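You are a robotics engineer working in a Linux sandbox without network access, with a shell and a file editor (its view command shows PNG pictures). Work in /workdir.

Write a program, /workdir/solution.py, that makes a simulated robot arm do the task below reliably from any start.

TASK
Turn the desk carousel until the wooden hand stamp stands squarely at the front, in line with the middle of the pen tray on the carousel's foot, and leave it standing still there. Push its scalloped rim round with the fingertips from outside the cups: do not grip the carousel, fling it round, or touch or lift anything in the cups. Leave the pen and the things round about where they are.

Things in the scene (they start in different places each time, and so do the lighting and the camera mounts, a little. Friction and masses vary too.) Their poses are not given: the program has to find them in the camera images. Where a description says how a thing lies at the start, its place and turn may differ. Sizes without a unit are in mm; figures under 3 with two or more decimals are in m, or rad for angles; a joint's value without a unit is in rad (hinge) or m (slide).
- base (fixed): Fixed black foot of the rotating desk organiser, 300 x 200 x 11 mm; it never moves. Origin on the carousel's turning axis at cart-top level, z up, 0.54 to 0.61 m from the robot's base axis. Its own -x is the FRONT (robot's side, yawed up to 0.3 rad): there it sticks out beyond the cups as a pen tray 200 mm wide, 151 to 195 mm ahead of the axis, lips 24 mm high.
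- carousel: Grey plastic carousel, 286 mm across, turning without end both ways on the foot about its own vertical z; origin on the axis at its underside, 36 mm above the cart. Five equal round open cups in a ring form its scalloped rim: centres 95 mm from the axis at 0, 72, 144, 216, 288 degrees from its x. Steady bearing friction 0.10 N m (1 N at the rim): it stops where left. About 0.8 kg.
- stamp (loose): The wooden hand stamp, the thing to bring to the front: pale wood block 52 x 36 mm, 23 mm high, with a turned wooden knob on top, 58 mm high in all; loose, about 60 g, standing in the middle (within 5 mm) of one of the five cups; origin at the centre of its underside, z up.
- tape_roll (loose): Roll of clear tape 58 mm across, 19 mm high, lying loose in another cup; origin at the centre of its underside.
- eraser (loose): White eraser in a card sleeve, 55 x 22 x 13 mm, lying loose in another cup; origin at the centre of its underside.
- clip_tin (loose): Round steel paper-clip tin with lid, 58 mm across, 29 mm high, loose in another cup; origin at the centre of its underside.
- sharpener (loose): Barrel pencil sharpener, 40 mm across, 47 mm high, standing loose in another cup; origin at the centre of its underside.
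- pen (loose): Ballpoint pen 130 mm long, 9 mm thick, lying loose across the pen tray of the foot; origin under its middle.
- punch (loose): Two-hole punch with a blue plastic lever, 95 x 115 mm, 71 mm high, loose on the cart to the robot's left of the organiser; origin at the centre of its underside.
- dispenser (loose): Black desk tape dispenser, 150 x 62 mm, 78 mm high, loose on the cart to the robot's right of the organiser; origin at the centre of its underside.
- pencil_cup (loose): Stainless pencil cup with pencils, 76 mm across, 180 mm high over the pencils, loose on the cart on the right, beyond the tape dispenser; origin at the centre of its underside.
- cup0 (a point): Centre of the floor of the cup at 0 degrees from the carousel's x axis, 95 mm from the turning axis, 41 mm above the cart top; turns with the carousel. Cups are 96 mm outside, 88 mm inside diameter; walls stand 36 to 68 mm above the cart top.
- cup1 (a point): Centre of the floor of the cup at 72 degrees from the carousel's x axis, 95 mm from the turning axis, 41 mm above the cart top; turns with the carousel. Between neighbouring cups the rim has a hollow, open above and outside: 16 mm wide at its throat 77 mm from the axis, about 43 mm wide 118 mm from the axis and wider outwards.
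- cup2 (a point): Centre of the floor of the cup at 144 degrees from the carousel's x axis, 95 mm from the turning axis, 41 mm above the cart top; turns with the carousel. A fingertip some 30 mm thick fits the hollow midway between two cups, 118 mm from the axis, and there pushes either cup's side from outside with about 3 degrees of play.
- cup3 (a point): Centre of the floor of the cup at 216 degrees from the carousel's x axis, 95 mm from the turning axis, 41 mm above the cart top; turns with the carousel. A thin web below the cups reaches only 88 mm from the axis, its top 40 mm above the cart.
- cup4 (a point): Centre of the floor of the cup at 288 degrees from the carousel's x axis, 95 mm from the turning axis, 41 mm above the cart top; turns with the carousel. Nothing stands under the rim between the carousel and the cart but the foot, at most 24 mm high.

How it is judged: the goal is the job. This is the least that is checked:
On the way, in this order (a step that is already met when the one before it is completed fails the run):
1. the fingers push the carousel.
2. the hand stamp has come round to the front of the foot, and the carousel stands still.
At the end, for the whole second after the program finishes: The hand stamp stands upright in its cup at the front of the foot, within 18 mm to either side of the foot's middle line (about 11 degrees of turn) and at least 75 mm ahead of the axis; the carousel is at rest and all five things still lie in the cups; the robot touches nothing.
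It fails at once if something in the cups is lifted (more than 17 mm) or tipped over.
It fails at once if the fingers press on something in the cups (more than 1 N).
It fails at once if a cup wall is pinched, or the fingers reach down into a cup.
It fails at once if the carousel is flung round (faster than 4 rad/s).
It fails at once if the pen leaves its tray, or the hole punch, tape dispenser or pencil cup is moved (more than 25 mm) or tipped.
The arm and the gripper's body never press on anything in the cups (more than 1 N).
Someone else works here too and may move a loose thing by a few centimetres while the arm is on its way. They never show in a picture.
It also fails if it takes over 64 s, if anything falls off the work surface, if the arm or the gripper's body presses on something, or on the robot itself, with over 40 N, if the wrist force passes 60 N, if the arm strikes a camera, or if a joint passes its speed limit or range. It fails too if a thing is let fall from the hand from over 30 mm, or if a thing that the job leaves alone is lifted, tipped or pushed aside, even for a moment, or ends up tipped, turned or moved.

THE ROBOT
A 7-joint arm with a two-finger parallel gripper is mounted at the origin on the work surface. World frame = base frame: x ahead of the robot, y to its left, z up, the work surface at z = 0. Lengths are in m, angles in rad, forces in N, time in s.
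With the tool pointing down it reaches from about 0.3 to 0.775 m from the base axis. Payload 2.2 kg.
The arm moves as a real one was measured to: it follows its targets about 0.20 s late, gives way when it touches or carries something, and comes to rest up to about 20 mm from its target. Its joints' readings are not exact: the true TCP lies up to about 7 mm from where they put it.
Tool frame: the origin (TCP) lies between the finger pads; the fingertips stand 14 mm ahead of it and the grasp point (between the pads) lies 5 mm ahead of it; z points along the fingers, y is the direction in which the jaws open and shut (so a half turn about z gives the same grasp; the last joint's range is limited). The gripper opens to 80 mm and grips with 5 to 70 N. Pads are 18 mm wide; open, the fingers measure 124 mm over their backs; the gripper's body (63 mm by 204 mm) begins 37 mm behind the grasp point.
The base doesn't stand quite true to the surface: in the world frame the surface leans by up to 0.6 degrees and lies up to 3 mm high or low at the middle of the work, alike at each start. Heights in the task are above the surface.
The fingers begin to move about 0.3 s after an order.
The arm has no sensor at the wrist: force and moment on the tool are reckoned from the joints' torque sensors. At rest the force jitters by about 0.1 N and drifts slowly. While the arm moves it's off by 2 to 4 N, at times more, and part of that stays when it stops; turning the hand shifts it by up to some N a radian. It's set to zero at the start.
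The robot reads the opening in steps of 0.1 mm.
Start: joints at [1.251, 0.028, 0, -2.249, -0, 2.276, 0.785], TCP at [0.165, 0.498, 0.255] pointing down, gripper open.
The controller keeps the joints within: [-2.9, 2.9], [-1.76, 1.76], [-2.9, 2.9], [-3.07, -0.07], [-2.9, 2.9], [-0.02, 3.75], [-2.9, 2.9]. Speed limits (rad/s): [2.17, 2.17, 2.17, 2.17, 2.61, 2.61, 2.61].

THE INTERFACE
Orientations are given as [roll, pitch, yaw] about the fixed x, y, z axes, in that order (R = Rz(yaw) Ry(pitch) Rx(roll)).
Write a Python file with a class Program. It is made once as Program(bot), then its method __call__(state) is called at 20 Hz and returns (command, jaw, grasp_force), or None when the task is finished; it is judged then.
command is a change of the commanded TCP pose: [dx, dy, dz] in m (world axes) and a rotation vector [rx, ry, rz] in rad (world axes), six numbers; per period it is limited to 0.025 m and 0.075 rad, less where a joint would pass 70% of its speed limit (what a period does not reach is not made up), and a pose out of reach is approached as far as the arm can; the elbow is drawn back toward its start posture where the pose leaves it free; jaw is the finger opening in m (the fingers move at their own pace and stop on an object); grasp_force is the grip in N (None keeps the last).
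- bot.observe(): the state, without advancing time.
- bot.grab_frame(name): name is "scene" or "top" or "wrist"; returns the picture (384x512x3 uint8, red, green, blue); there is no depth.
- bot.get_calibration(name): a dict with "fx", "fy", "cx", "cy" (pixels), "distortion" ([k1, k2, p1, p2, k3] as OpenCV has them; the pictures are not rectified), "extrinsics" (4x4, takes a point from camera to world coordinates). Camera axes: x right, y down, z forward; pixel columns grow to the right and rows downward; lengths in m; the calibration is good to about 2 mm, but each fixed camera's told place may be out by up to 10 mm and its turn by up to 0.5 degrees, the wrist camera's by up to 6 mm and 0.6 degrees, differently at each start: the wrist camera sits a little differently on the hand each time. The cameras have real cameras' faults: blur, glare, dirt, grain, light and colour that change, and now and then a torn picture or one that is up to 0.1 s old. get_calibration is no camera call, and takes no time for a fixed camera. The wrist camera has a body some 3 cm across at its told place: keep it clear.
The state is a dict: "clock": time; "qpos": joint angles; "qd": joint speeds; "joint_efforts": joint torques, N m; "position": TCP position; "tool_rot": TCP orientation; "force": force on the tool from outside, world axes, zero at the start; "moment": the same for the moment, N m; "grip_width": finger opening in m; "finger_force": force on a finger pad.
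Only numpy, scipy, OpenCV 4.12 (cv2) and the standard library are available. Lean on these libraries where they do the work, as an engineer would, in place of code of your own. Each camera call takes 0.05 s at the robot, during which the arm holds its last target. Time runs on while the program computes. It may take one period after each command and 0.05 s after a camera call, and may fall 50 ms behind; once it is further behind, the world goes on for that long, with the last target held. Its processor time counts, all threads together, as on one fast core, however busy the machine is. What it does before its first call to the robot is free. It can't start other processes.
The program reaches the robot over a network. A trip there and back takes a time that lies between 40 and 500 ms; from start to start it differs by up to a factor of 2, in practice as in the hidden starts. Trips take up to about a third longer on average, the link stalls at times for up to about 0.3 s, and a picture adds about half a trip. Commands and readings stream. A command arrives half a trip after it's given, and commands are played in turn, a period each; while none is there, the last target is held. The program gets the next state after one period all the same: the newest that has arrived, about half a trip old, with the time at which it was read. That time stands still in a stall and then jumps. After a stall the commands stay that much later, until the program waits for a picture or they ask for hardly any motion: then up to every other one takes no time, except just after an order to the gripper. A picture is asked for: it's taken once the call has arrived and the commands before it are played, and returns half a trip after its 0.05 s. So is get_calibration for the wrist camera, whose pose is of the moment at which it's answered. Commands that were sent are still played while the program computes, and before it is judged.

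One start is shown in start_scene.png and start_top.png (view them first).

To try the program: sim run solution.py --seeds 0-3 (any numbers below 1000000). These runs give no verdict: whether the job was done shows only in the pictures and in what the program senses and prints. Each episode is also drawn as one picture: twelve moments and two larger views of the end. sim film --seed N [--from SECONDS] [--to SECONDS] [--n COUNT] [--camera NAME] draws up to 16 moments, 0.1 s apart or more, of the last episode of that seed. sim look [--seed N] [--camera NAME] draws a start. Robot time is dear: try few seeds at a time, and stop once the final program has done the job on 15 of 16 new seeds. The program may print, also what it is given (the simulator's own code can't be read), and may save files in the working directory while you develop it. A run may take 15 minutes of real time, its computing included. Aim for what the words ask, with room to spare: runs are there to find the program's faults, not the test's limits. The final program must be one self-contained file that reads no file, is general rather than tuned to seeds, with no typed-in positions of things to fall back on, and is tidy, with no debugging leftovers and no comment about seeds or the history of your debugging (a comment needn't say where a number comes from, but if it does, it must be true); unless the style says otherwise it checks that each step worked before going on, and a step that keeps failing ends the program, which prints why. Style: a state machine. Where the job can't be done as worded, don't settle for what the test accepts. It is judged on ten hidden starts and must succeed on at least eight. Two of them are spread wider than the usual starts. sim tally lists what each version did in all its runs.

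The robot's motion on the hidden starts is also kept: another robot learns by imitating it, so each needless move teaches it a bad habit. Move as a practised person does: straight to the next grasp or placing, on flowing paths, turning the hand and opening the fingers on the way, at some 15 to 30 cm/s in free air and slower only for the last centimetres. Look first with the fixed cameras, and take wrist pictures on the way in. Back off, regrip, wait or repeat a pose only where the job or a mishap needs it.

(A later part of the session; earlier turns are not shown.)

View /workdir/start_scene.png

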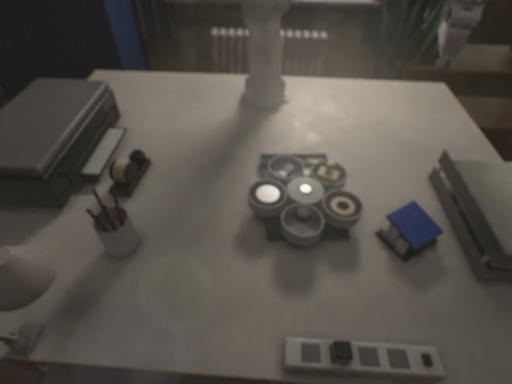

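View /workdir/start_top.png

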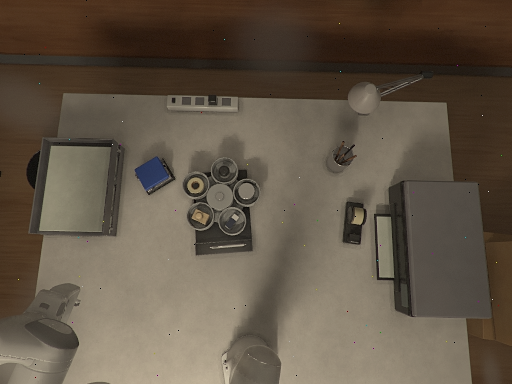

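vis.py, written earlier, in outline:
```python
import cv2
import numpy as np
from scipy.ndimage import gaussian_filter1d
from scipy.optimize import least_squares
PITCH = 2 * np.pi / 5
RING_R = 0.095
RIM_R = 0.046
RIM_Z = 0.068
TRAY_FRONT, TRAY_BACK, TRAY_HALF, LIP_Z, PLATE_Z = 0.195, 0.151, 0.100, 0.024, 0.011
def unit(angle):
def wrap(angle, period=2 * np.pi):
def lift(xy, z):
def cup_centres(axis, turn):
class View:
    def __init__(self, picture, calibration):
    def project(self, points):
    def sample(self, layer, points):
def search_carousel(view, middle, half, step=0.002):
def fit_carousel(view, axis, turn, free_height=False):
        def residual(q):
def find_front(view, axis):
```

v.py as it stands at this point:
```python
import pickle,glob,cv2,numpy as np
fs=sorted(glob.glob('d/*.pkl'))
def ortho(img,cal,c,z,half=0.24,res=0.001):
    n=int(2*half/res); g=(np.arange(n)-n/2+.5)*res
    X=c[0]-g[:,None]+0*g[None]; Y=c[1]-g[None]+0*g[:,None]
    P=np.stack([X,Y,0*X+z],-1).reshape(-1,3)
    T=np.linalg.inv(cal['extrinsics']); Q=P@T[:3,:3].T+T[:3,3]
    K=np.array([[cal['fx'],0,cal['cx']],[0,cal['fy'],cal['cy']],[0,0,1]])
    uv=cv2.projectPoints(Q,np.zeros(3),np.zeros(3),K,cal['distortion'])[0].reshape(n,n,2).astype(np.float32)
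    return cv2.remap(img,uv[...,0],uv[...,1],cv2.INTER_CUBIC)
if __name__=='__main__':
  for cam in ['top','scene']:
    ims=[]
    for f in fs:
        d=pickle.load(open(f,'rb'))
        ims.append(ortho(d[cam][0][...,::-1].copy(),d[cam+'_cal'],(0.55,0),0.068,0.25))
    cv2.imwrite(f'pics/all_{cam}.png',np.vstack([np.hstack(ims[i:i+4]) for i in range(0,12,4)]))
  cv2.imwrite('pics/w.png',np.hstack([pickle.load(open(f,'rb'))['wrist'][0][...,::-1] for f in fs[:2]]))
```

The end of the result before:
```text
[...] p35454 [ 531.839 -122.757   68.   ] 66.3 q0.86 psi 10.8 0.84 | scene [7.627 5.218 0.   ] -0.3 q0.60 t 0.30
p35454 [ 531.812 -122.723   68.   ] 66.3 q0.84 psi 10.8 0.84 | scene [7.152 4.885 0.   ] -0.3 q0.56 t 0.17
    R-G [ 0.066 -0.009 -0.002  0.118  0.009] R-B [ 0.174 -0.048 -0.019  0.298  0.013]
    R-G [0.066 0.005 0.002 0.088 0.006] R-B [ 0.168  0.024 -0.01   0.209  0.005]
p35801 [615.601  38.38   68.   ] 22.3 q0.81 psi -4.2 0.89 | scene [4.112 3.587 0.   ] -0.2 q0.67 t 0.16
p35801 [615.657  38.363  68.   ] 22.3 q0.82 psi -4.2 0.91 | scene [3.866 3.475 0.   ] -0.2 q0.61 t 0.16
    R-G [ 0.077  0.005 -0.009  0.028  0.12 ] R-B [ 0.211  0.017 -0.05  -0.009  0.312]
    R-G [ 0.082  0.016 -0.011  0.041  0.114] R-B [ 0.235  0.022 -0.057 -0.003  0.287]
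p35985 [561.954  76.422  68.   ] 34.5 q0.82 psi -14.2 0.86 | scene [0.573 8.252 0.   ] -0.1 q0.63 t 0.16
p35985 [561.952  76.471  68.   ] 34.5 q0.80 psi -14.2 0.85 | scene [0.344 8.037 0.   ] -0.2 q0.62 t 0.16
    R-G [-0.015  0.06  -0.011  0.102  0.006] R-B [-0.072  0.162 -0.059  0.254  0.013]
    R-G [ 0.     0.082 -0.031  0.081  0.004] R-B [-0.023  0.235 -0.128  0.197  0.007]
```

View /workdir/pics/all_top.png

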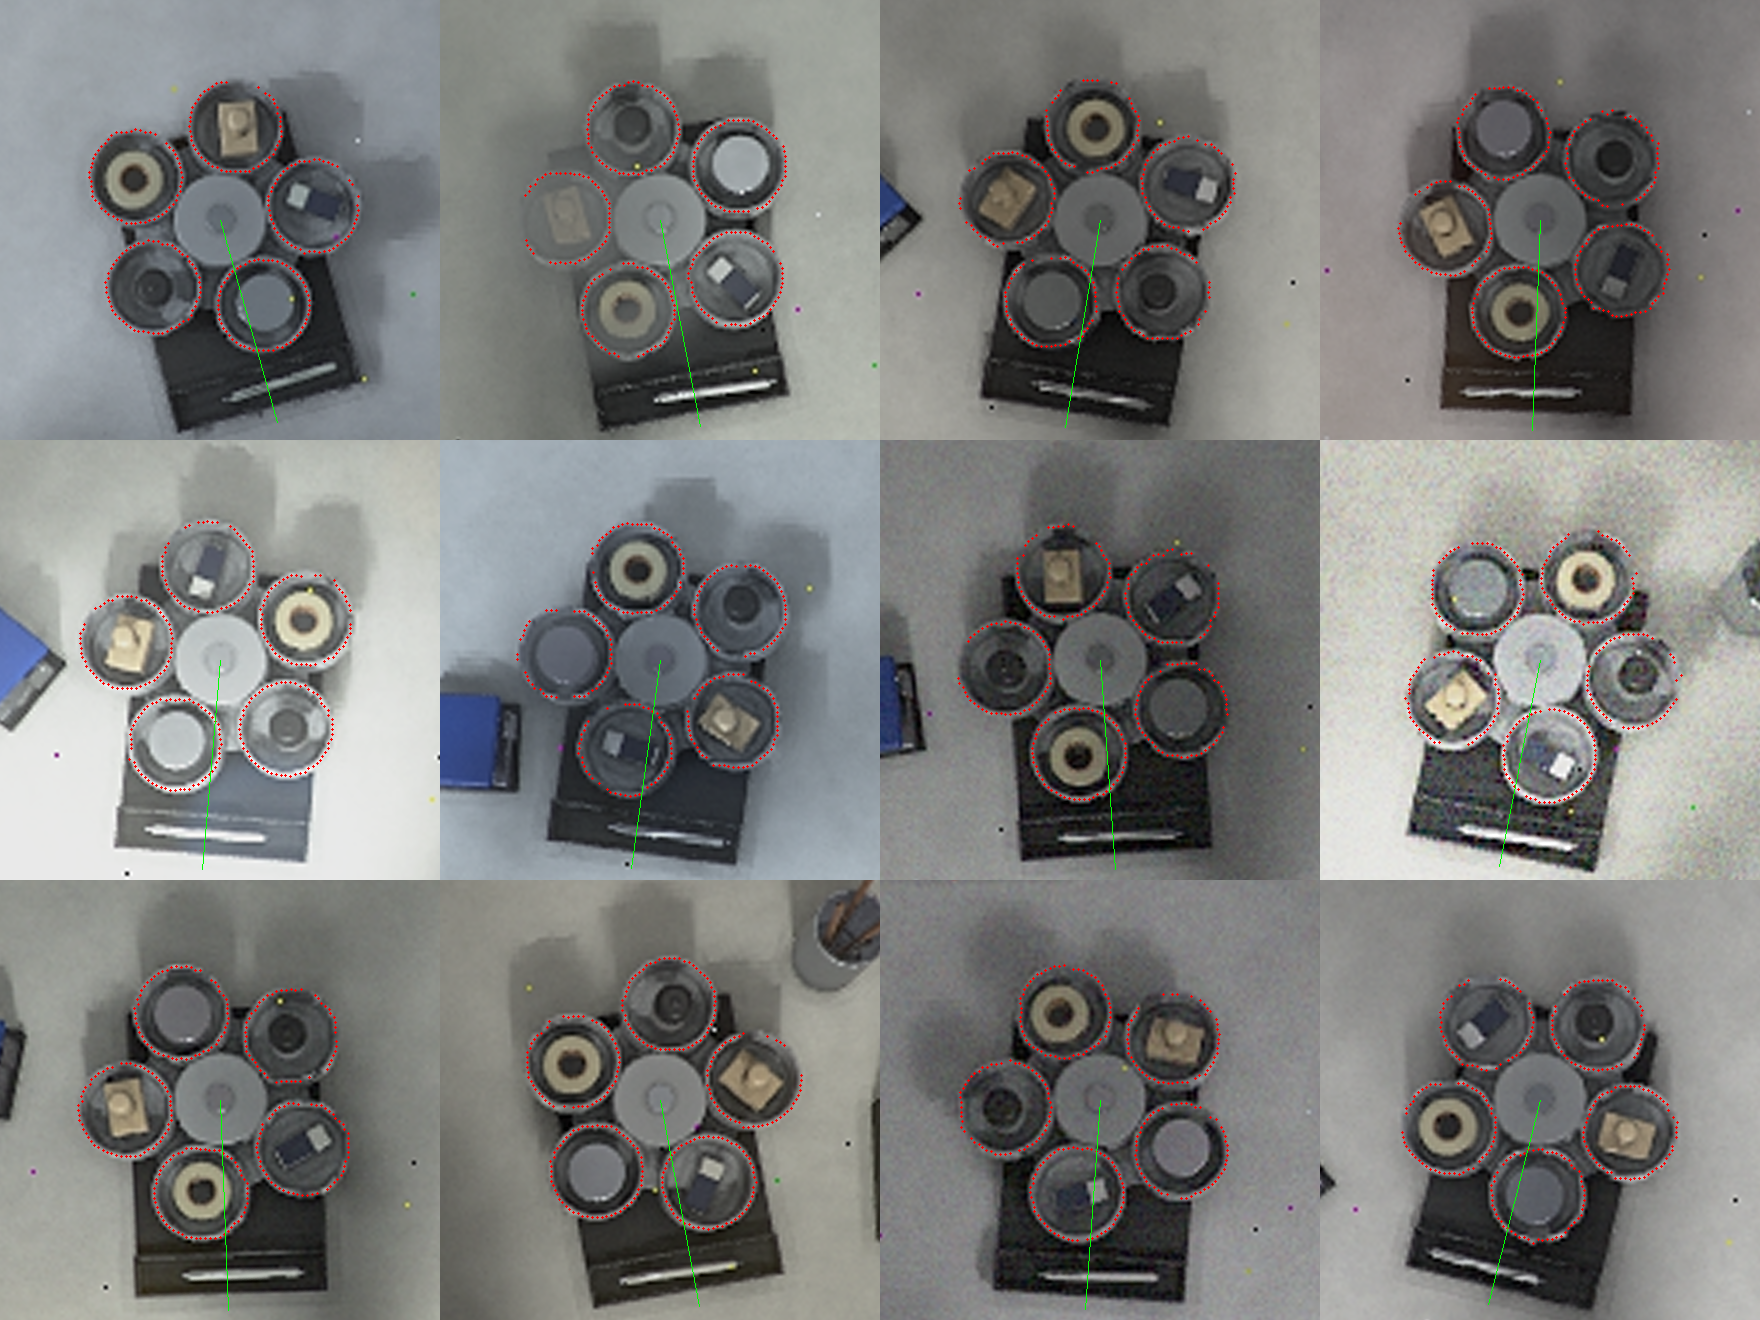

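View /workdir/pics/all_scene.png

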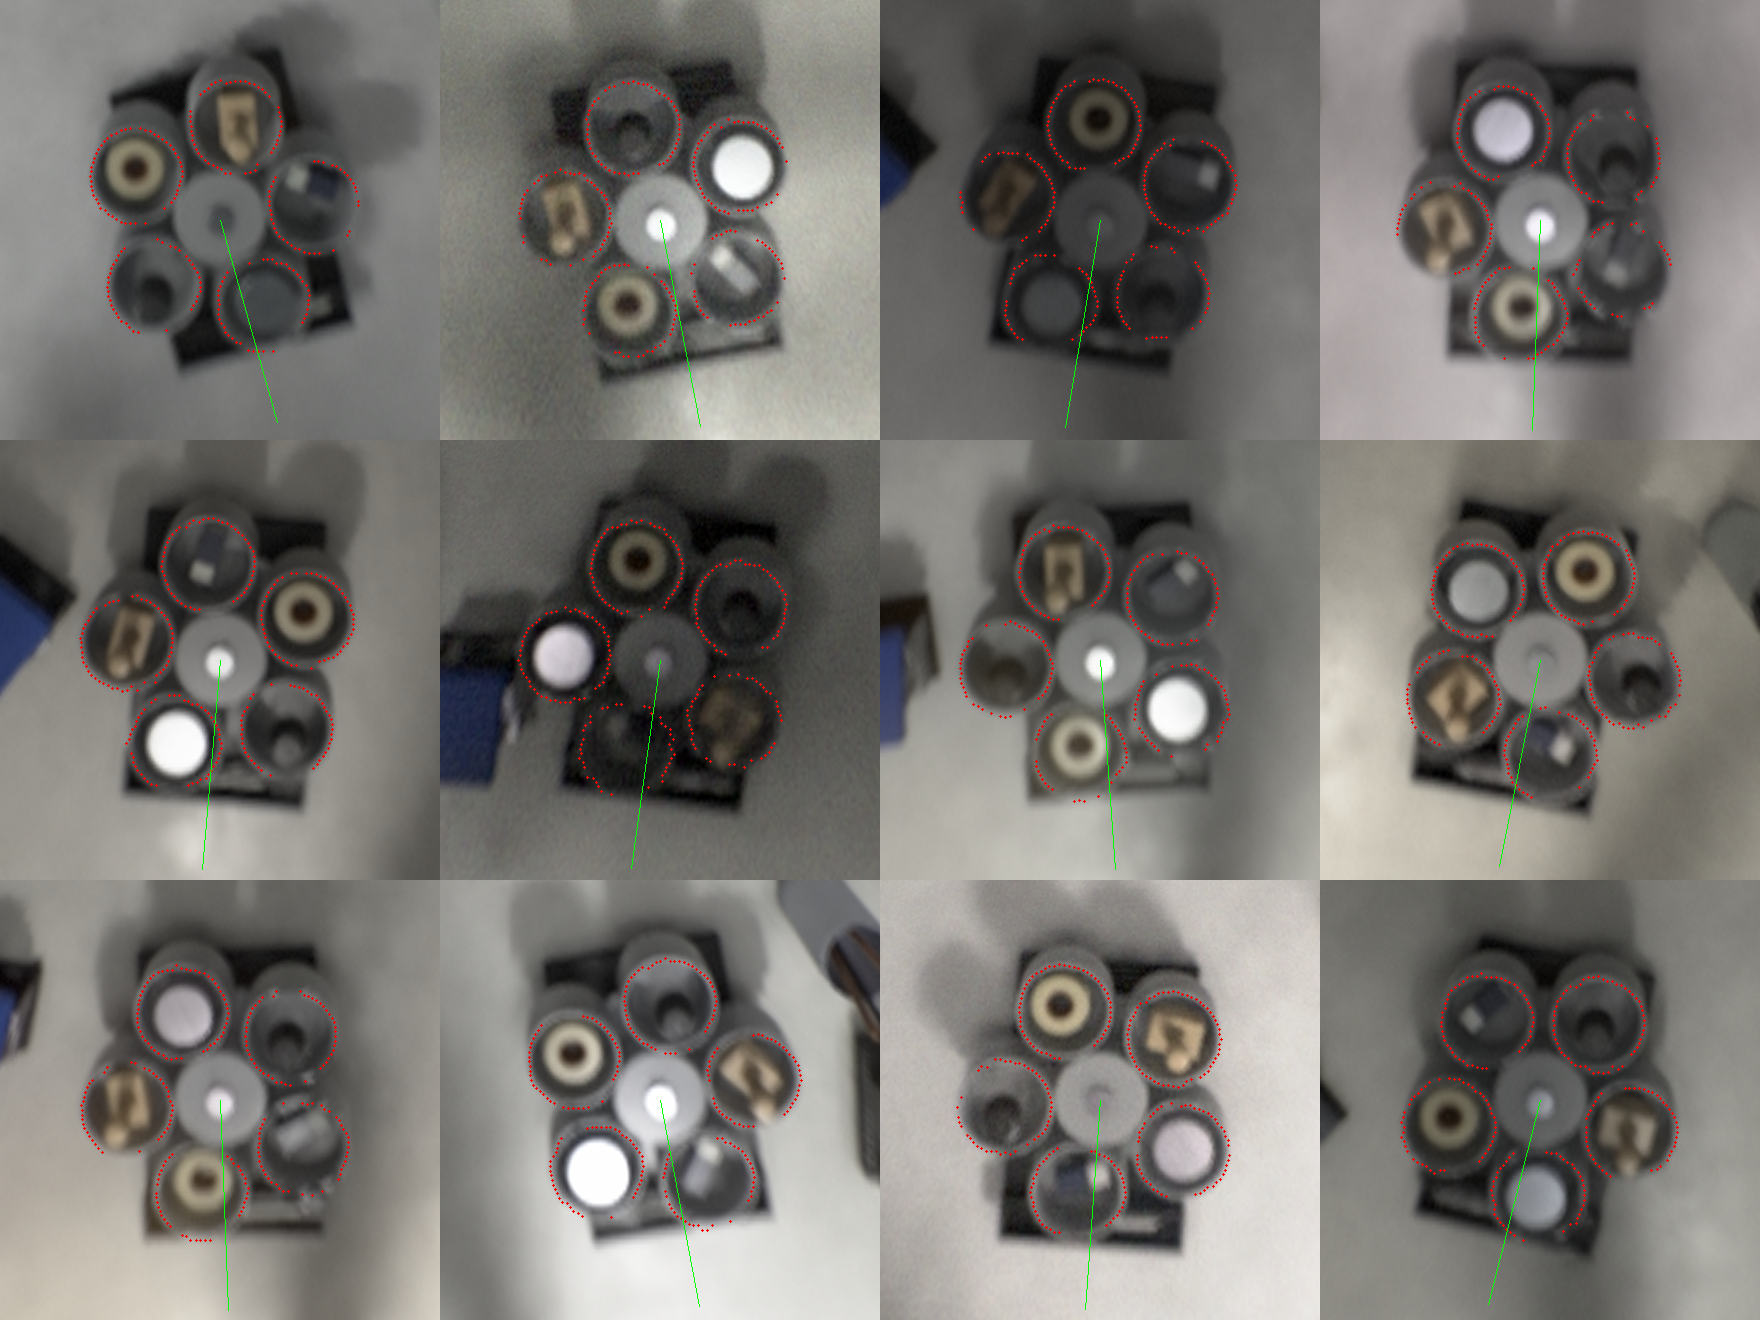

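```bash
cd /workdir; mkdir -p m; cat vis.py > mt.py; cat >> mt.py <<'E'
import pickle
from scipy.spatial.transform import Rotation as Rot
def mj(n):
    s=np.arange(1,n+1)/n; return s*s*(3-2*s)
class Program:
    def __init__(s,bot):
        s.bot=bot; s.g=None; s.log=[]; s.pics=[]
    def __call__(s,st):
        s.st=st
        if s.g is None: s.g=s.run()
        return next(s.g,None)
    def go(s,p):
        d=p-s.c; s.c=p.copy(); s.log.append((p.copy(),s.st))
        return (np.array([d[0],d[1],d[2],0,0,d[3]]),0.0,10)
    def pic(s,n):
        im=s.bot.grab_frame(n); st=s.bot.observe(); cal=s.bot.get_calibration(n); s.pics.append((n,im,cal,st,s.bot.observe(),len(s.log))); return View(im,cal)
    def run(s):
        s.pic('wrist'); v=s.pic('top')
        a,th=search_carousel(v,np.array([0.56,0]),(0.12,0.3)); a,th,q,_=fit_carousel(v,a,th)
        s.c=np.array([.165,.498,.255,1.251])
        al=wrap(th+PITCH/2-np.pi+np.radians(110),PITCH)-np.radians(110)
        P=lambda al,r,z:np.array([*(a[:2]-r*unit(al)),z,al+np.pi/2])
        def line(p,n):
            c=s.c.copy()
            for u in mj(n): yield s.go(c+(p-c)*u)
        def hold(n):
            for i in range(n): yield s.go(s.c)
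        yield from line(P(al,.135,.22),45)
        s.pic('wrist'); yield from hold(15); s.pic('wrist')
        yield from line(P(al,.135,.13),20); yield from hold(15); s.pic('wrist')
        for u in mj(70): yield s.go(P(al+u*2.6,.12+.015*max(0,1-u*10),.13))
        yield from hold(20); s.pic('scene'); s.pic('top'); s.pic('wrist')
        for u in mj(10): yield s.go(P(al+2.6+u*.05,.12,.13))
        yield from hold(15)
        for u in mj(70): yield s.go(P(al+2.65-u*2.65,.12,.13))
        yield from hold(15); s.pic('scene'); s.pic('top')
        pickle.dump((s.log,s.pics,a,th),open('/workdir/m/%d.pkl'%(a[0]*1e4),'wb'))
E
sim run mt.py --seeds 0-2; ls m pics
cat > t2.py <<'E'
import pickle,glob
from vis import *
from scipy.spatial.transform import Rotation as Rot
import matplotlib; matplotlib.use('Agg'); import matplotlib.pyplot as plt
np.set_printoptions(precision=1,suppress=True,linewidth=200)
fs=sorted(glob.glob('m/*.pkl')); fig,ax=plt.subplots(3,len(fs),figsize=(20,12)); rows=[]
for k,f in enumerate(fs):
    log,pics,a,th=pickle.load(open(f,'rb'))
    C=np.array([l[0] for l in log]); M=np.array([l[1]['position'] for l in log]); T=np.array([l[1]['clock'] for l in log])
    pol=lambda P:(np.linalg.norm(P[:,:2]-a[:2],axis=1),np.arctan2(*(a[:2]-P[:,:2]).T[::-1]))
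    L=8; Cd=np.vstack([C[:1]]*L+[C[:-L]])
    ax[0,k].plot((M-Cd[:,:3])*1000); ax[0,k].plot((pol(M)[0]-pol(Cd)[0])*1000,'k'); ax[0,k].grid(); ax[0,k].set_ylim(-25,25)
    ax[1,k].plot(np.degrees(pol(M)[1]-pol(Cd)[1]));ax[1,k].plot(np.degrees(wrap(np.array([l[1]['tool_rot'] for l in log])-np.c_[np.pi+0*T,0*T,Cd[:,3]]))); ax[1,k].grid(); ax[1,k].set_ylim(-8,8)
    ax[2,k].plot([l[1]['force'] for l in log]); ax[2,k].plot(T-np.arange(len(T))*.05,'k'); ax[2,k].grid()
    print(f,a*1000,np.degrees(th))
    for n,im,cal,st,st2,i in pics:
        if n=='wrist':
            R=Rot.from_euler('xyz',st2['tool_rot']).as_matrix(); E=cal['extrinsics']
            print(i,'%.2f %.2f'%(st['clock'],st2['clock']),'mount',R.T@(E[:3,3]-st2['position'])*1000,np.degrees(Rot.from_matrix(R.T@E[:3,:3]).as_euler('xyz')),'moved',(st2['position']-st['position'])*1000,end=' ')
            if i:
                v=View(im,cal); b,t=search_carousel(v,a,(.03,.03)); b,t,q,_=fit_carousel(v,b,t,True); print(b*1000,'%.1f %.2f'%(np.degrees(t),q),end='')
            print()
    rows.append([p[1][...,::-1] for p in pics])
plt.tight_layout();plt.savefig('pics/plot.png',dpi=90)
cv2.imwrite('pics/w.png',np.vstack([np.hstack([r[i] for i in idx]) for r in rows[:2] for idx in((2,4,7,5),(6,8,9,3))]))
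E
python3 t2.py
```

```text
seed 0: ran (21.01 s)
  peaks (forces smoothed over 0.04 s; joint_speed as a share of its limit): {'wrist_N': 1.37, 'joint_speed': 0.49}
seed 1: ran (20.86 s, 0.07 s of it while the program computed)
  peaks (forces smoothed over 0.04 s; joint_speed as a share of its limit): {'wrist_N': 0.87, 'joint_speed': 0.56}
seed 2: ran (22.46 s)
  peaks (forces smoothed over 0.04 s; joint_speed as a share of its limit): {'wrist_N': 0.9, 'joint_speed': 0.5}
seed 0 drawn, picture: /workdir/pics/film_15_0.png
seed 1 drawn, picture: /workdir/pics/film_15_1.png
seed 2 drawn, picture: /workdir/pics/film_15_2.png
3 run
m:
5095.pkl
5356.pkl
5933.pkl

pics:
all_scene.png
all_top.png
film_15_0.png
film_15_1.png
film_15_2.png
look_1.png
w.png
Traceback (most recent call last):
  File "/workdir/t2.py", line 4, in <module>
    import matplotlib; matplotlib.use('Agg'); import matplotlib.pyplot as plt
    ^^^^^^^^^^^^^^^^^
ModuleNotFoundError: No module named 'matplotlib'
```

```bash
cd /workdir; cat > pl.py <<'E'
import cv2,numpy as np
COL=[(0,0,220),(0,160,0),(220,0,0),(0,0,0),(200,0,200),(0,160,200)]
def plot(Y,lo,hi,step,title='',w=660,h=330,marks=()):
    Y=np.asarray(Y,float); Y=Y.reshape(len(Y),-1); im=np.full((h,w,3),255,np.uint8)
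    fy=lambda y:(h-1)*(hi-y)/(hi-lo); fx=lambda i:30+i*(w-35)/len(Y)
    for y in np.arange(np.ceil(lo/step)*step,hi,step):
        cv2.line(im,(30,int(fy(y))),(w,int(fy(y))),(220,220,220)); cv2.putText(im,'%g'%y,(0,int(fy(y))+4),0,.4,(0,0,0))
    for i in range(0,len(Y),20):
        cv2.line(im,(int(fx(i)),0),(int(fx(i)),h),(230,230,230)); cv2.putText(im,str(i),(int(fx(i)),h-3),0,.35,(0,0,0))
    for i in marks: cv2.line(im,(int(fx(i)),0),(int(fx(i)),h),(200,200,0))
    for k in range(Y.shape[1]):
        cv2.polylines(im,[np.c_[fx(np.arange(len(Y))),fy(np.clip(Y[:,k],lo,hi))].astype(np.int32)],False,COL[k],1,cv2.LINE_AA)
    cv2.putText(im,title,(35,14),0,.45,(0,0,0)); cv2.rectangle(im,(0,0),(w-1,h-1),(0,0,0)); return im
E
python3 - <<'E'
import re
s=open('t2.py').read()
s=s.replace("import matplotlib; matplotlib.use('Agg'); import matplotlib.pyplot as plt","from pl import plot").replace("fig,ax=plt.subplots(3,len(fs),figsize=(20,12));","cols=[];")
s='\n'.join(l for l in s.split('\n') if not l.strip().startswith('ax['))
s=s.replace("    print(f,a","""    mk=[p[5] for p in pics]
    cols.append(np.vstack([plot(np.c_[M-Cd[:,:3],pol(M)[0]-pol(Cd)[0]]*1000,-25,25,5,'xyz(rgb) radial(k) err',marks=mk),plot(np.degrees(np.c_[wrap(np.array([l[1]['tool_rot'] for l in log])-np.c_[np.pi+0*T,0*T,Cd[:,3]]),pol(M)[1]-pol(Cd)[1]]),-8,8,2,'rpy, angle(k)'),plot(np.c_[[l[1]['force'] for l in log],T-np.arange(len(T))*.05],-8,8,2,'force')]))
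    print(f,a""").replace("plt.tight_layout();plt.savefig('pics/plot.png',dpi=90)","cv2.imwrite('pics/plot.png',np.hstack(cols))")
open('t2.py','w').write(s)
E
python3 t2.py
```

View /workdir/pics/plot.png

View /workdir/pics/w.png

```text
m/5095.pkl [509.5 -13.4  68. ] 62.92927622367821
0 0.24 0.45 mount [ 78.2 -22.6 -78.1] [-20.9  -0.1  90. ] moved [-0.  0.  0.] 
45 3.51 3.76 mount [ 78.2 -22.6 -78.1] [-20.9  -0.1  90. ] moved [ 2.5  0.  -1.1] [523.6 -37.4  70.6] 59.9 0.33
60 4.86 5.06 mount [ 78.2 -22.6 -78.1] [-20.9  -0.1  90. ] moved [ 0.  -0.1 -0. ] [518.7 -28.6  72.1] 62.0 0.34
95 7.15 7.42 mount [ 78.2 -22.6 -78.1] [-20.9  -0.1  90. ] moved [ 0.  -0.  -0.1] [477.3   9.7  68.1] 28.8 0.10
185 13.02 13.22 mount [ 78.2 -22.6 -78.1] [-20.9  -0.1  90. ] moved [-0.  0. -0.] [522.3 -36.   70.8] 62.2 0.19
m/5356.pkl [535.6  96.6  68. ] 22.942586655353235
0 0.30 0.59 mount [ 78.2 -22.6 -78.1] [-20.9  -0.1  90. ] moved [ 0. -0. -0.] 
45 3.79 4.07 mount [ 78.2 -22.6 -78.1] [-20.9  -0.1  90. ] moved [ 2.   3.  -0.4] [533.1  91.   67.9] 18.9 0.44
60 5.42 5.74 mount [ 78.2 -22.5 -78.1] [-20.9  -0.1  90. ] moved [ 0.2 -0.1 -0. ] [525.2  91.4  67.8] 21.7 0.40
95 8.00 8.28 mount [ 78.2 -22.6 -78.1] [-20.9  -0.1  90. ] moved [ 0.  0. -0.] [516.2 117.4  66.2] 6.5 0.12
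185 14.20 14.47 mount [ 78.2 -22.6 -78.1] [-20.9  -0.1  90. ] moved [ 0. -0.  0.] [531.6  88.4  76. ] 21.5 0.14
m/5933.pkl [593.4  -9.5  68. ] 16.538952363015316
0 0.25 0.47 mount [ 78.2 -22.6 -78.1] [-20.9  -0.1  90. ] moved [-0. -0. -0.] 
45 3.51 3.73 mount [ 78.2 -22.6 -78.1] [-20.9  -0.1  90. ] moved [ 4.7  2.1 -1.4] [599.4 -18.5  66.1] 12.4 0.37
60 4.92 5.12 mount [ 78.2 -22.6 -78.1] [-20.9  -0.1  90. ] moved [ 0.2 -0.1  0.1] [586.5 -15.3  68.8] 15.9 0.38
95 7.26 7.46 mount [ 78.2 -22.6 -78.1] [-20.9  -0.1  90. ] moved [ 0.  -0.1 -0.1] [587.7  -7.2  54.7] 12.8 0.10
185 13.07 13.29 mount [ 78.2 -22.6 -78.1] [-20.9  -0.1  90. ] moved [-0. -0.  0.] [594.7 -15.   72.7] 16.8 0.13
```

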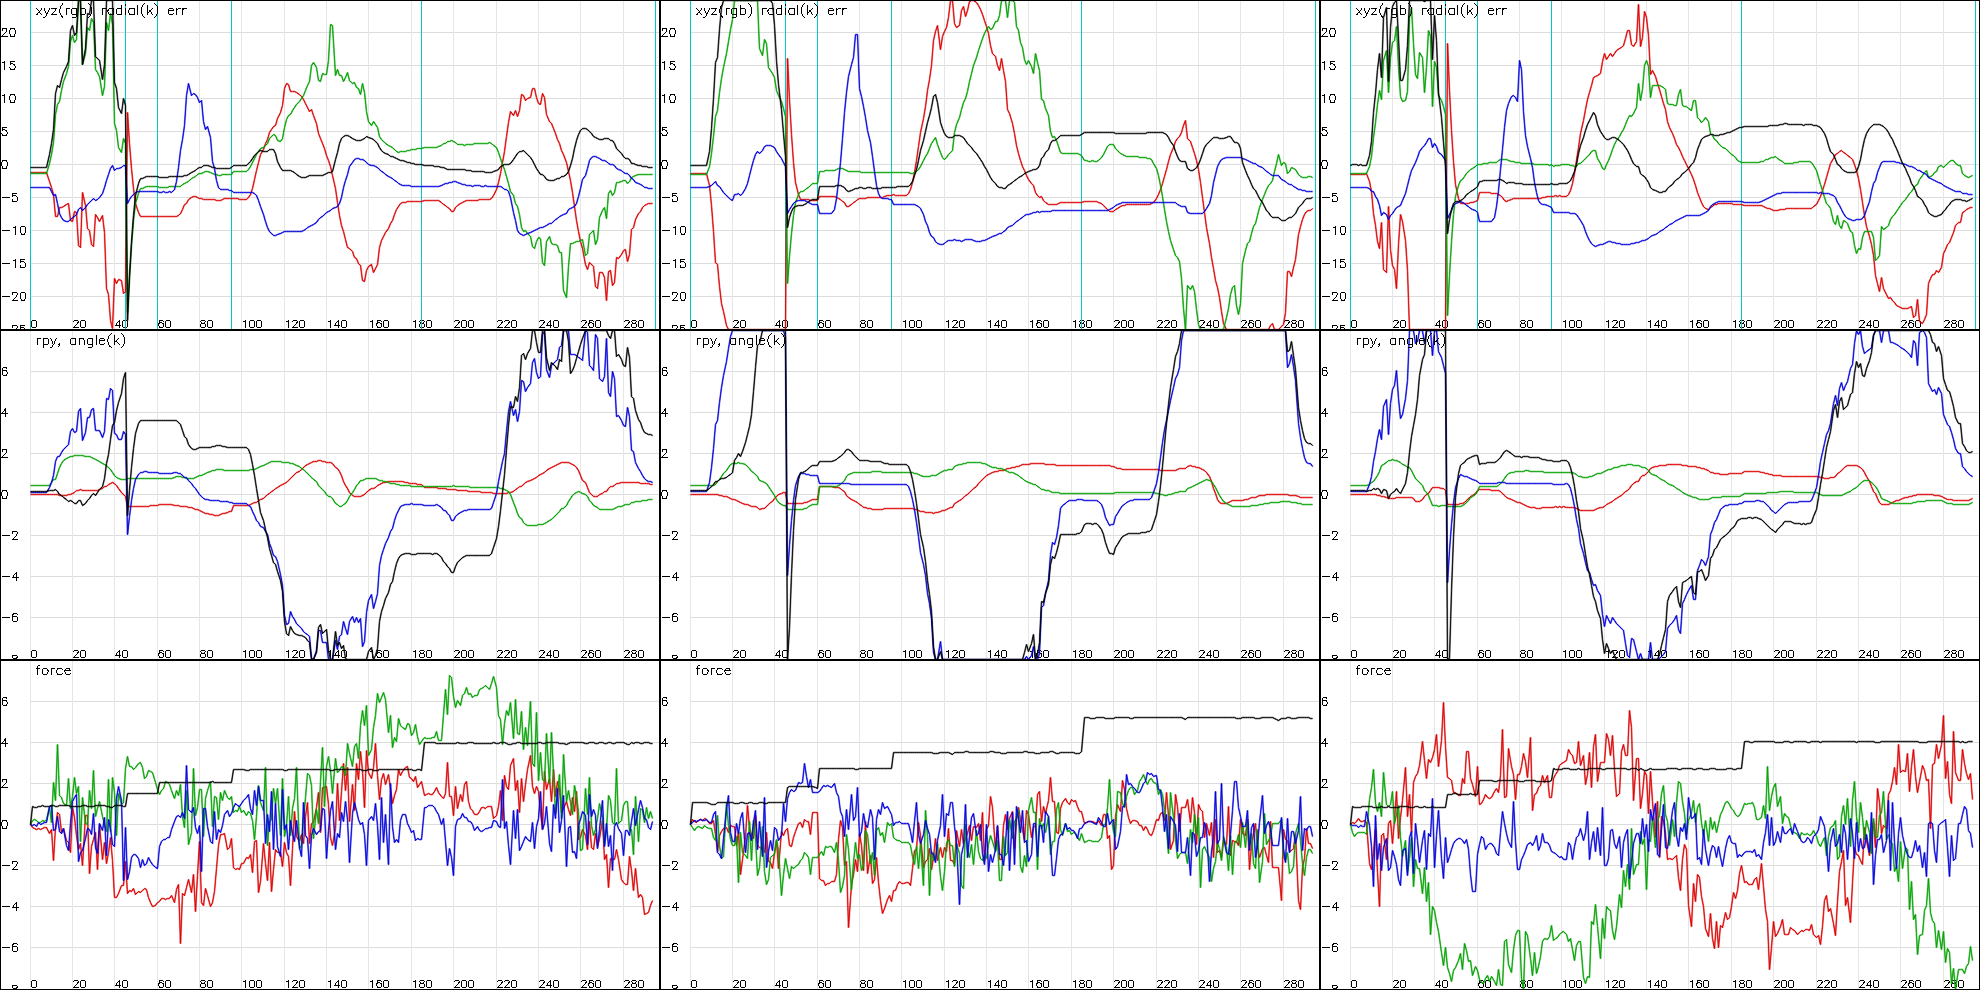

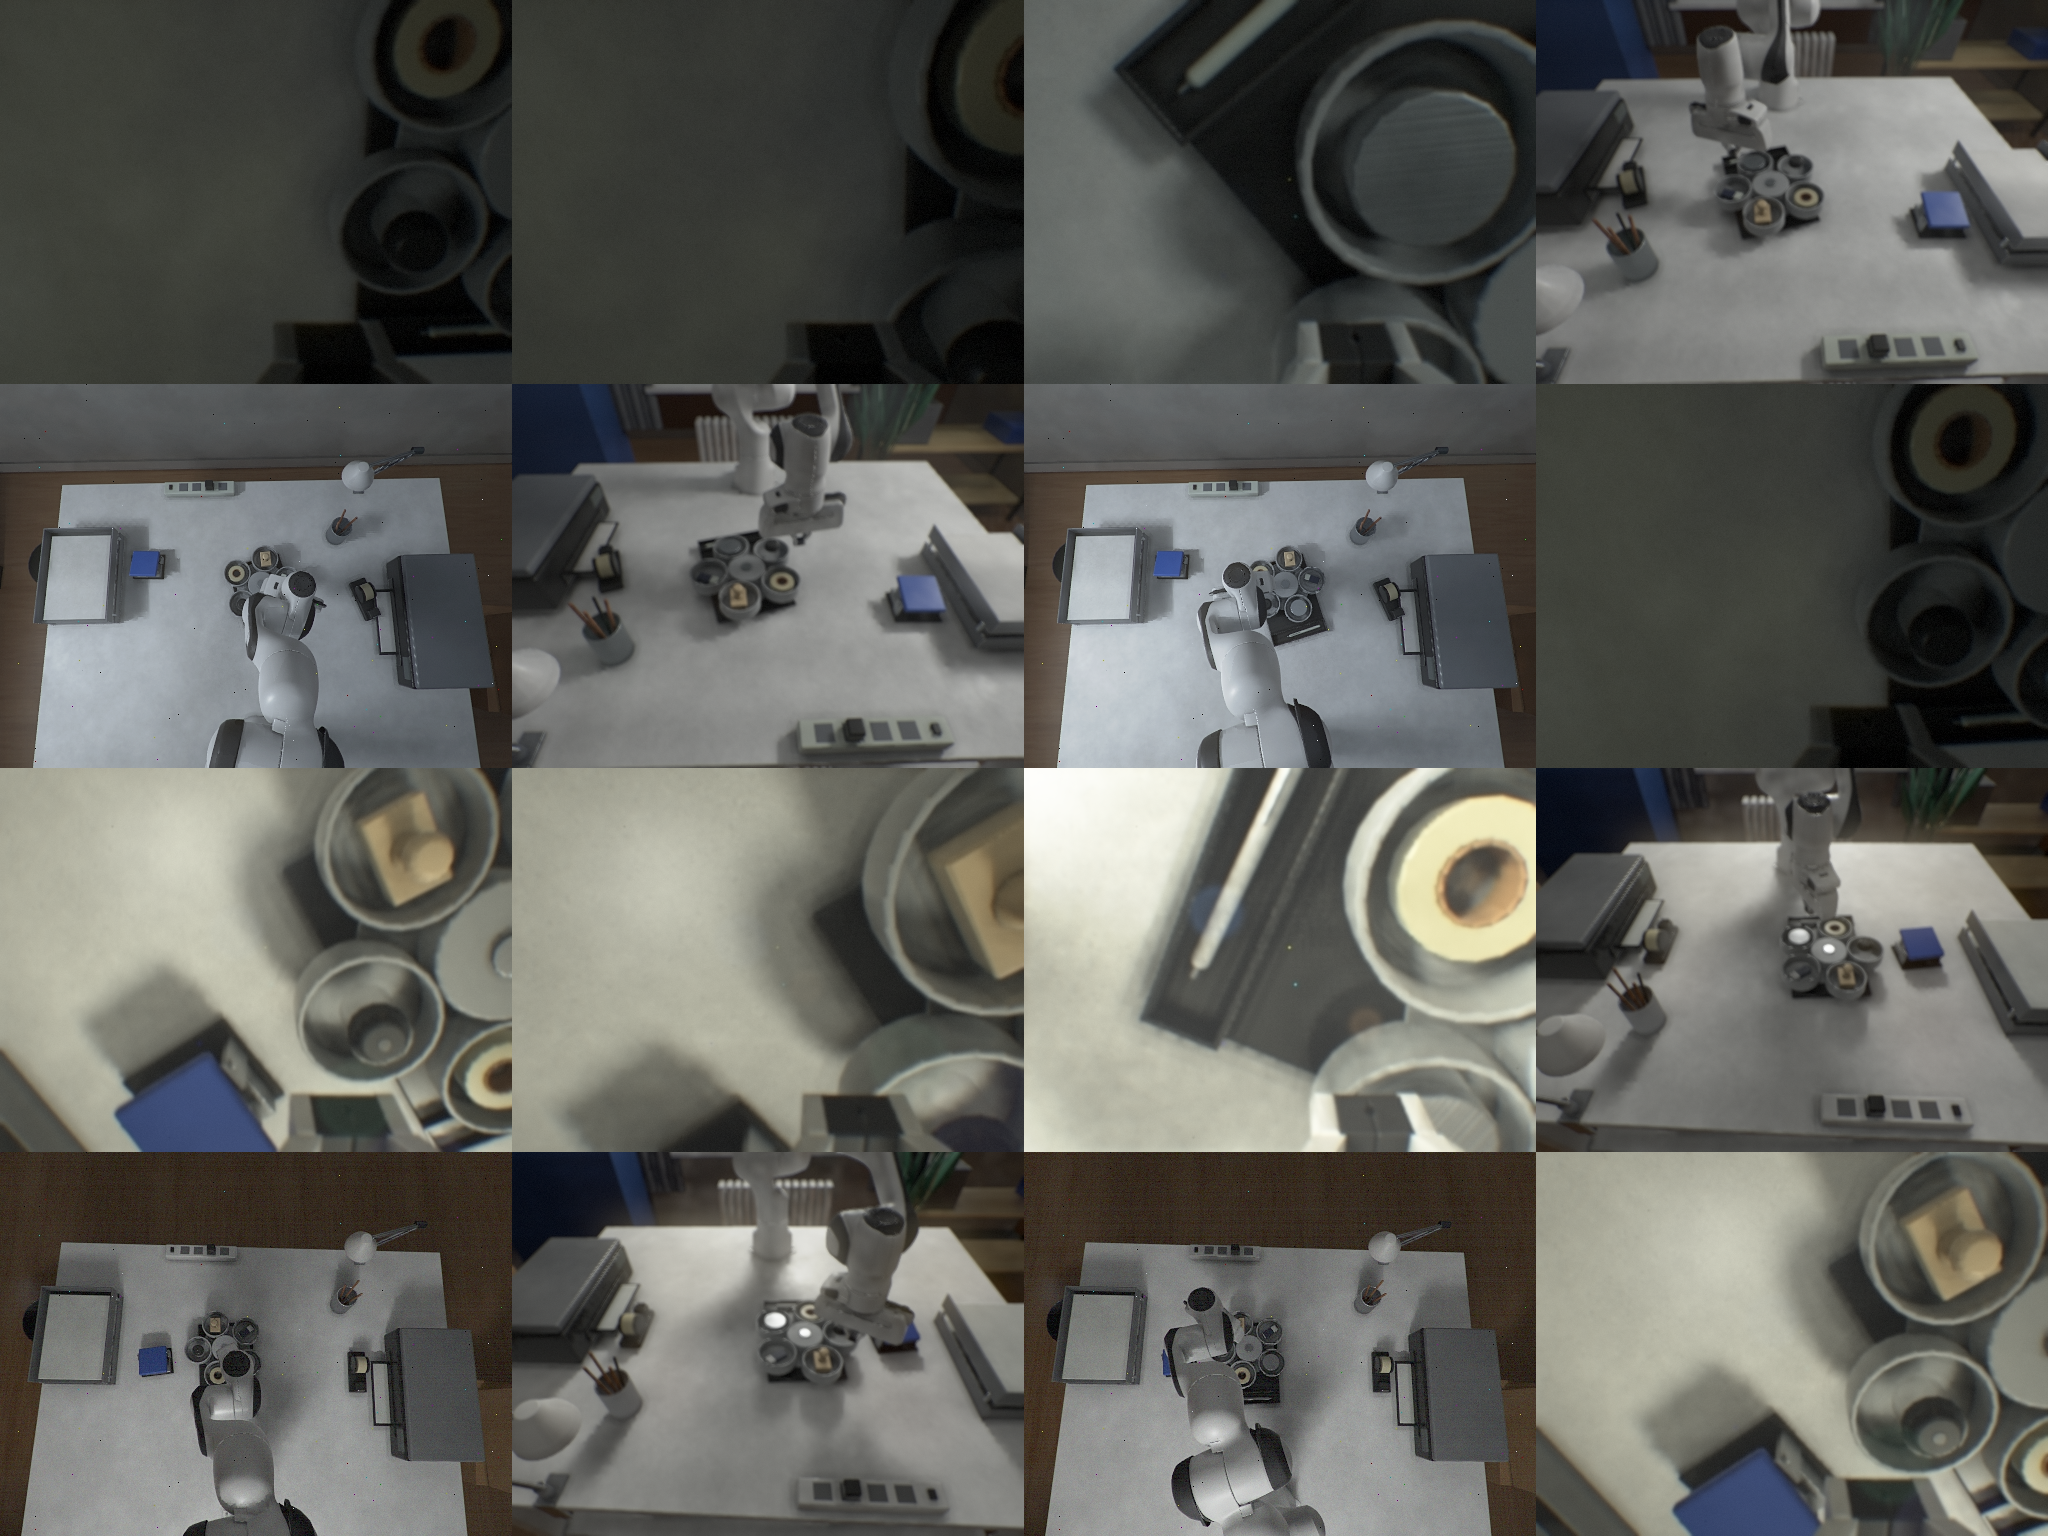

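```bash
cd /workdir; cat > t3.py <<'E'
import pickle,glob,time
from vis import *
np.set_printoptions(precision=2,suppress=True,linewidth=200)
def grid(half,step=0.002):
    k=np.arange(-round(half/step),round(half/step)+1)*step
    return np.stack(np.meshgrid(k,k,indexing='ij'),-1)
g=grid(0.034); soft=lambda m:cv2.GaussianBlur(m.astype(np.float32),(0,0),1.2)
r=np.linalg.norm(g,axis=-1)
ring=soft((r>0.013)&(r<0.029))
rects=[soft((abs(g@unit(a))<0.026)&(abs(g@unit(a+np.pi/2))<0.018)) for a in np.arange(12)*np.pi/12]
for f in sorted(glob.glob('d/*.pkl')):
    d=pickle.load(open(f,'rb'))
    v=View(d['top'][0],d['top_cal']);a,th=search_carousel(v,np.array([0.56,0]),(0.12,0.3));a,th,q,pts=fit_carousel(v,a,th)
    s=View(d['scene'][0],d['scene_cal']);a2,th2=search_carousel(s,a,(0.035,0.035));a2,th2,q2,pts2=fit_carousel(s,a2,th2);th2=th+wrap(th2-th,PITCH)
    print(f)
    for vv,aa,tt in((v,a,th),(s,a2,th2)):
        P=grid(0.05); out=[]
        for c in cup_centres(aa,tt):
            rgb=vv.sample(vv.colour,lift(c+P,0.064))+5
            rgb/=np.mean(vv.sample(vv.colour,lift(c+RIM_R*unit(np.arange(60)*np.pi/30),RIM_Z))+5,0)
            rr=np.linalg.norm(P,axis=-1)
            warm=(rgb[...,0]-rgb[...,2])[rr<0.025].mean()
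            L=rgb[...,0]-0.7*rgb[...,2]
            L=np.where(rr<0.04,L,np.median(L[(rr>0.034)&(rr<0.04)]))
            m=np.max([cv2.matchTemplate(L,t,cv2.TM_CCOEFF_NORMED) for t in rects],0)
            i=np.array(np.unravel_index(m.argmax(),m.shape))
            out.append((warm,m.max(),cv2.matchTemplate(L,ring,cv2.TM_CCOEFF_NORMED).max(),*(i-8)*2))
        o=np.array(out); k=np.argmax(o[:,0]*(o[:,1]-o[:,2]))
        print('  ',k,'warm',o[:,0],'rect',o[:,1],'ring',o[:,2],'off',o[k,3:])
E
python3 t3.py
```

```text
d/p0.pkl
   4 warm [ 0.19  0.01 -0.04 -0.04  0.25] rect [0.53 0.25 0.71 0.35 0.94] ring [0.98 0.18 0.72 0.27 0.5 ] off [-2. -2.]
   4 warm [ 0.24 -0.   -0.05 -0.03  0.31] rect [0.62 0.55 0.57 0.56 0.82] ring [0.96 0.07 0.52 0.22 0.52] off [ 0. -4.]
d/p1.pkl
   1 warm [ 0.    0.08  0.12 -0.02 -0.03] rect [0.32 0.96 0.55 0.46 0.79] ring [0.15 0.47 0.94 0.24 0.75] off [ 2. -2.]
   1 warm [ 0.    0.25  0.21  0.   -0.02] rect [0.29 0.76 0.55 0.73 0.8 ] ring [0.38 0.55 0.95 0.53 0.77] off [ 6. -2.]
d/p3163240.pkl
   1 warm [ 0.21  0.26 -0.    0.01 -0.04] rect [0.54 0.96 0.73 0.55 0.41] ring [0.98 0.52 0.71 0.28 0.25] off [0. 0.]
   1 warm [ 0.23  0.26 -0.02  0.01 -0.02] rect [0.51 0.82 0.85 0.62 0.69] ring [0.98 0.48 0.72 0.2  0.38] off [4. 0.]
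d/p3224949.pkl
   1 warm [-0.04  0.25  0.2  -0.03  0.  ] rect [0.75 0.96 0.52 0.35 0.39] ring [0.71 0.45 0.97 0.17 0.21] off [2. 0.]
   1 warm [-0.07  0.23  0.16 -0.    0.02] rect [0.81 0.8  0.48 0.67 0.43] ring [0.78 0.62 0.95 0.56 0.14] off [4. 0.]
d/p3275299.pkl
   1 warm [-0.03  0.2  -0.01  0.01  0.17] rect [0.35 0.96 0.71 0.6  0.56] ring [0.31 0.54 0.75 0.29 0.96] off [ 0. -2.]
   1 warm [-0.02  0.22 -0.05  0.    0.22] rect [0.45 0.74 0.78 0.53 0.61] ring [0.49 0.47 0.78 0.22 0.96] off [ 4. -4.]
d/p3325910.pkl
   3 warm [ 0.19 -0.02 -0.03  0.26 -0.  ] rect [0.53 0.7  0.45 0.95 0.48] ring [0.97 0.69 0.27 0.43 0.13] off [-2.  4.]
   3 warm [ 0.23 -0.11 -0.02  0.22  0.01] rect [0.59 0.8  0.68 0.75 0.36] ring [0.96 0.78 0.29 0.69 0.24] off [4. 2.]
d/p3355958.pkl
   0 warm [ 0.26  0.01  0.2  -0.   -0.06] rect [0.94 0.41 0.48 0.71 0.32] ring [0.48 0.24 0.97 0.74 0.21] off [-4.  0.]
   0 warm [ 0.26  0.06  0.12 -0.02 -0.02] rect [0.78 0.39 0.6  0.81 0.63] ring [0.52 0.18 0.96 0.77 0.38] off [0. 0.]
d/p3356192.pkl
   1 warm [-0.02  0.2  -0.04 -0.01  0.2 ] rect [0.67 0.95 0.42 0.26 0.52] ring [0.66 0.55 0.2  0.19 0.96] off [-2. -4.]
   1 warm [-0.06  0.27 -0.03  0.    0.27] rect [0.81 0.79 0.57 0.44 0.59] ring [0.78 0.64 0.31 0.26 0.97] off [ 2. -4.]
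d/p3481605.pkl
   1 warm [-0.    0.25  0.2  -0.03  0.  ] rect [0.77 0.95 0.46 0.37 0.24] ring [0.75 0.5  0.98 0.26 0.07] off [2. 0.]
   1 warm [-0.03  0.24  0.16 -0.01  0.  ] rect [0.82 0.78 0.62 0.84 0.56] ring [0.77 0.52 0.94 0.41 0.24] off [ 6. -2.]
d/p3545469.pkl
   3 warm [ 0.2  -0.05 -0.02  0.27  0.01] rect [0.52 0.76 0.56 0.94 0.47] ring [0.98 0.75 0.2  0.53 0.31] off [-2.  0.]
   3 warm [ 0.17  0.02 -0.01  0.21  0.  ] rect [0.55 0.68 0.77 0.75 0.49] ring [0.97 0.76 0.45 0.55 0.23] off [4. 0.]
d/p3580160.pkl
   4 warm [ 0.22  0.   -0.04 -0.    0.28] rect [0.53 0.33 0.48 0.75 0.96] ring [0.96 0.16 0.2  0.73 0.53] off [-2. -2.]
   1 warm [ 0.24  0.02 -0.05 -0.    0.29] rect [0.52 0.48 0.47 0.82 0.72] ring [0.99 0.2  0.22 0.78 0.77] off [ 16. -10.]
d/p3598536.pkl
   3 warm [-0.06  0.19 -0.05  0.23  0.01] rect [0.38 0.48 0.71 0.96 0.39] ring [0.25 0.97 0.65 0.45 0.23] off [-4.  2.]
   3 warm [-0.03  0.24 -0.12  0.19  0.  ] rect [0.5  0.58 0.82 0.76 0.51] ring [0.37 0.96 0.77 0.73 0.33] off [0. 0.]
```

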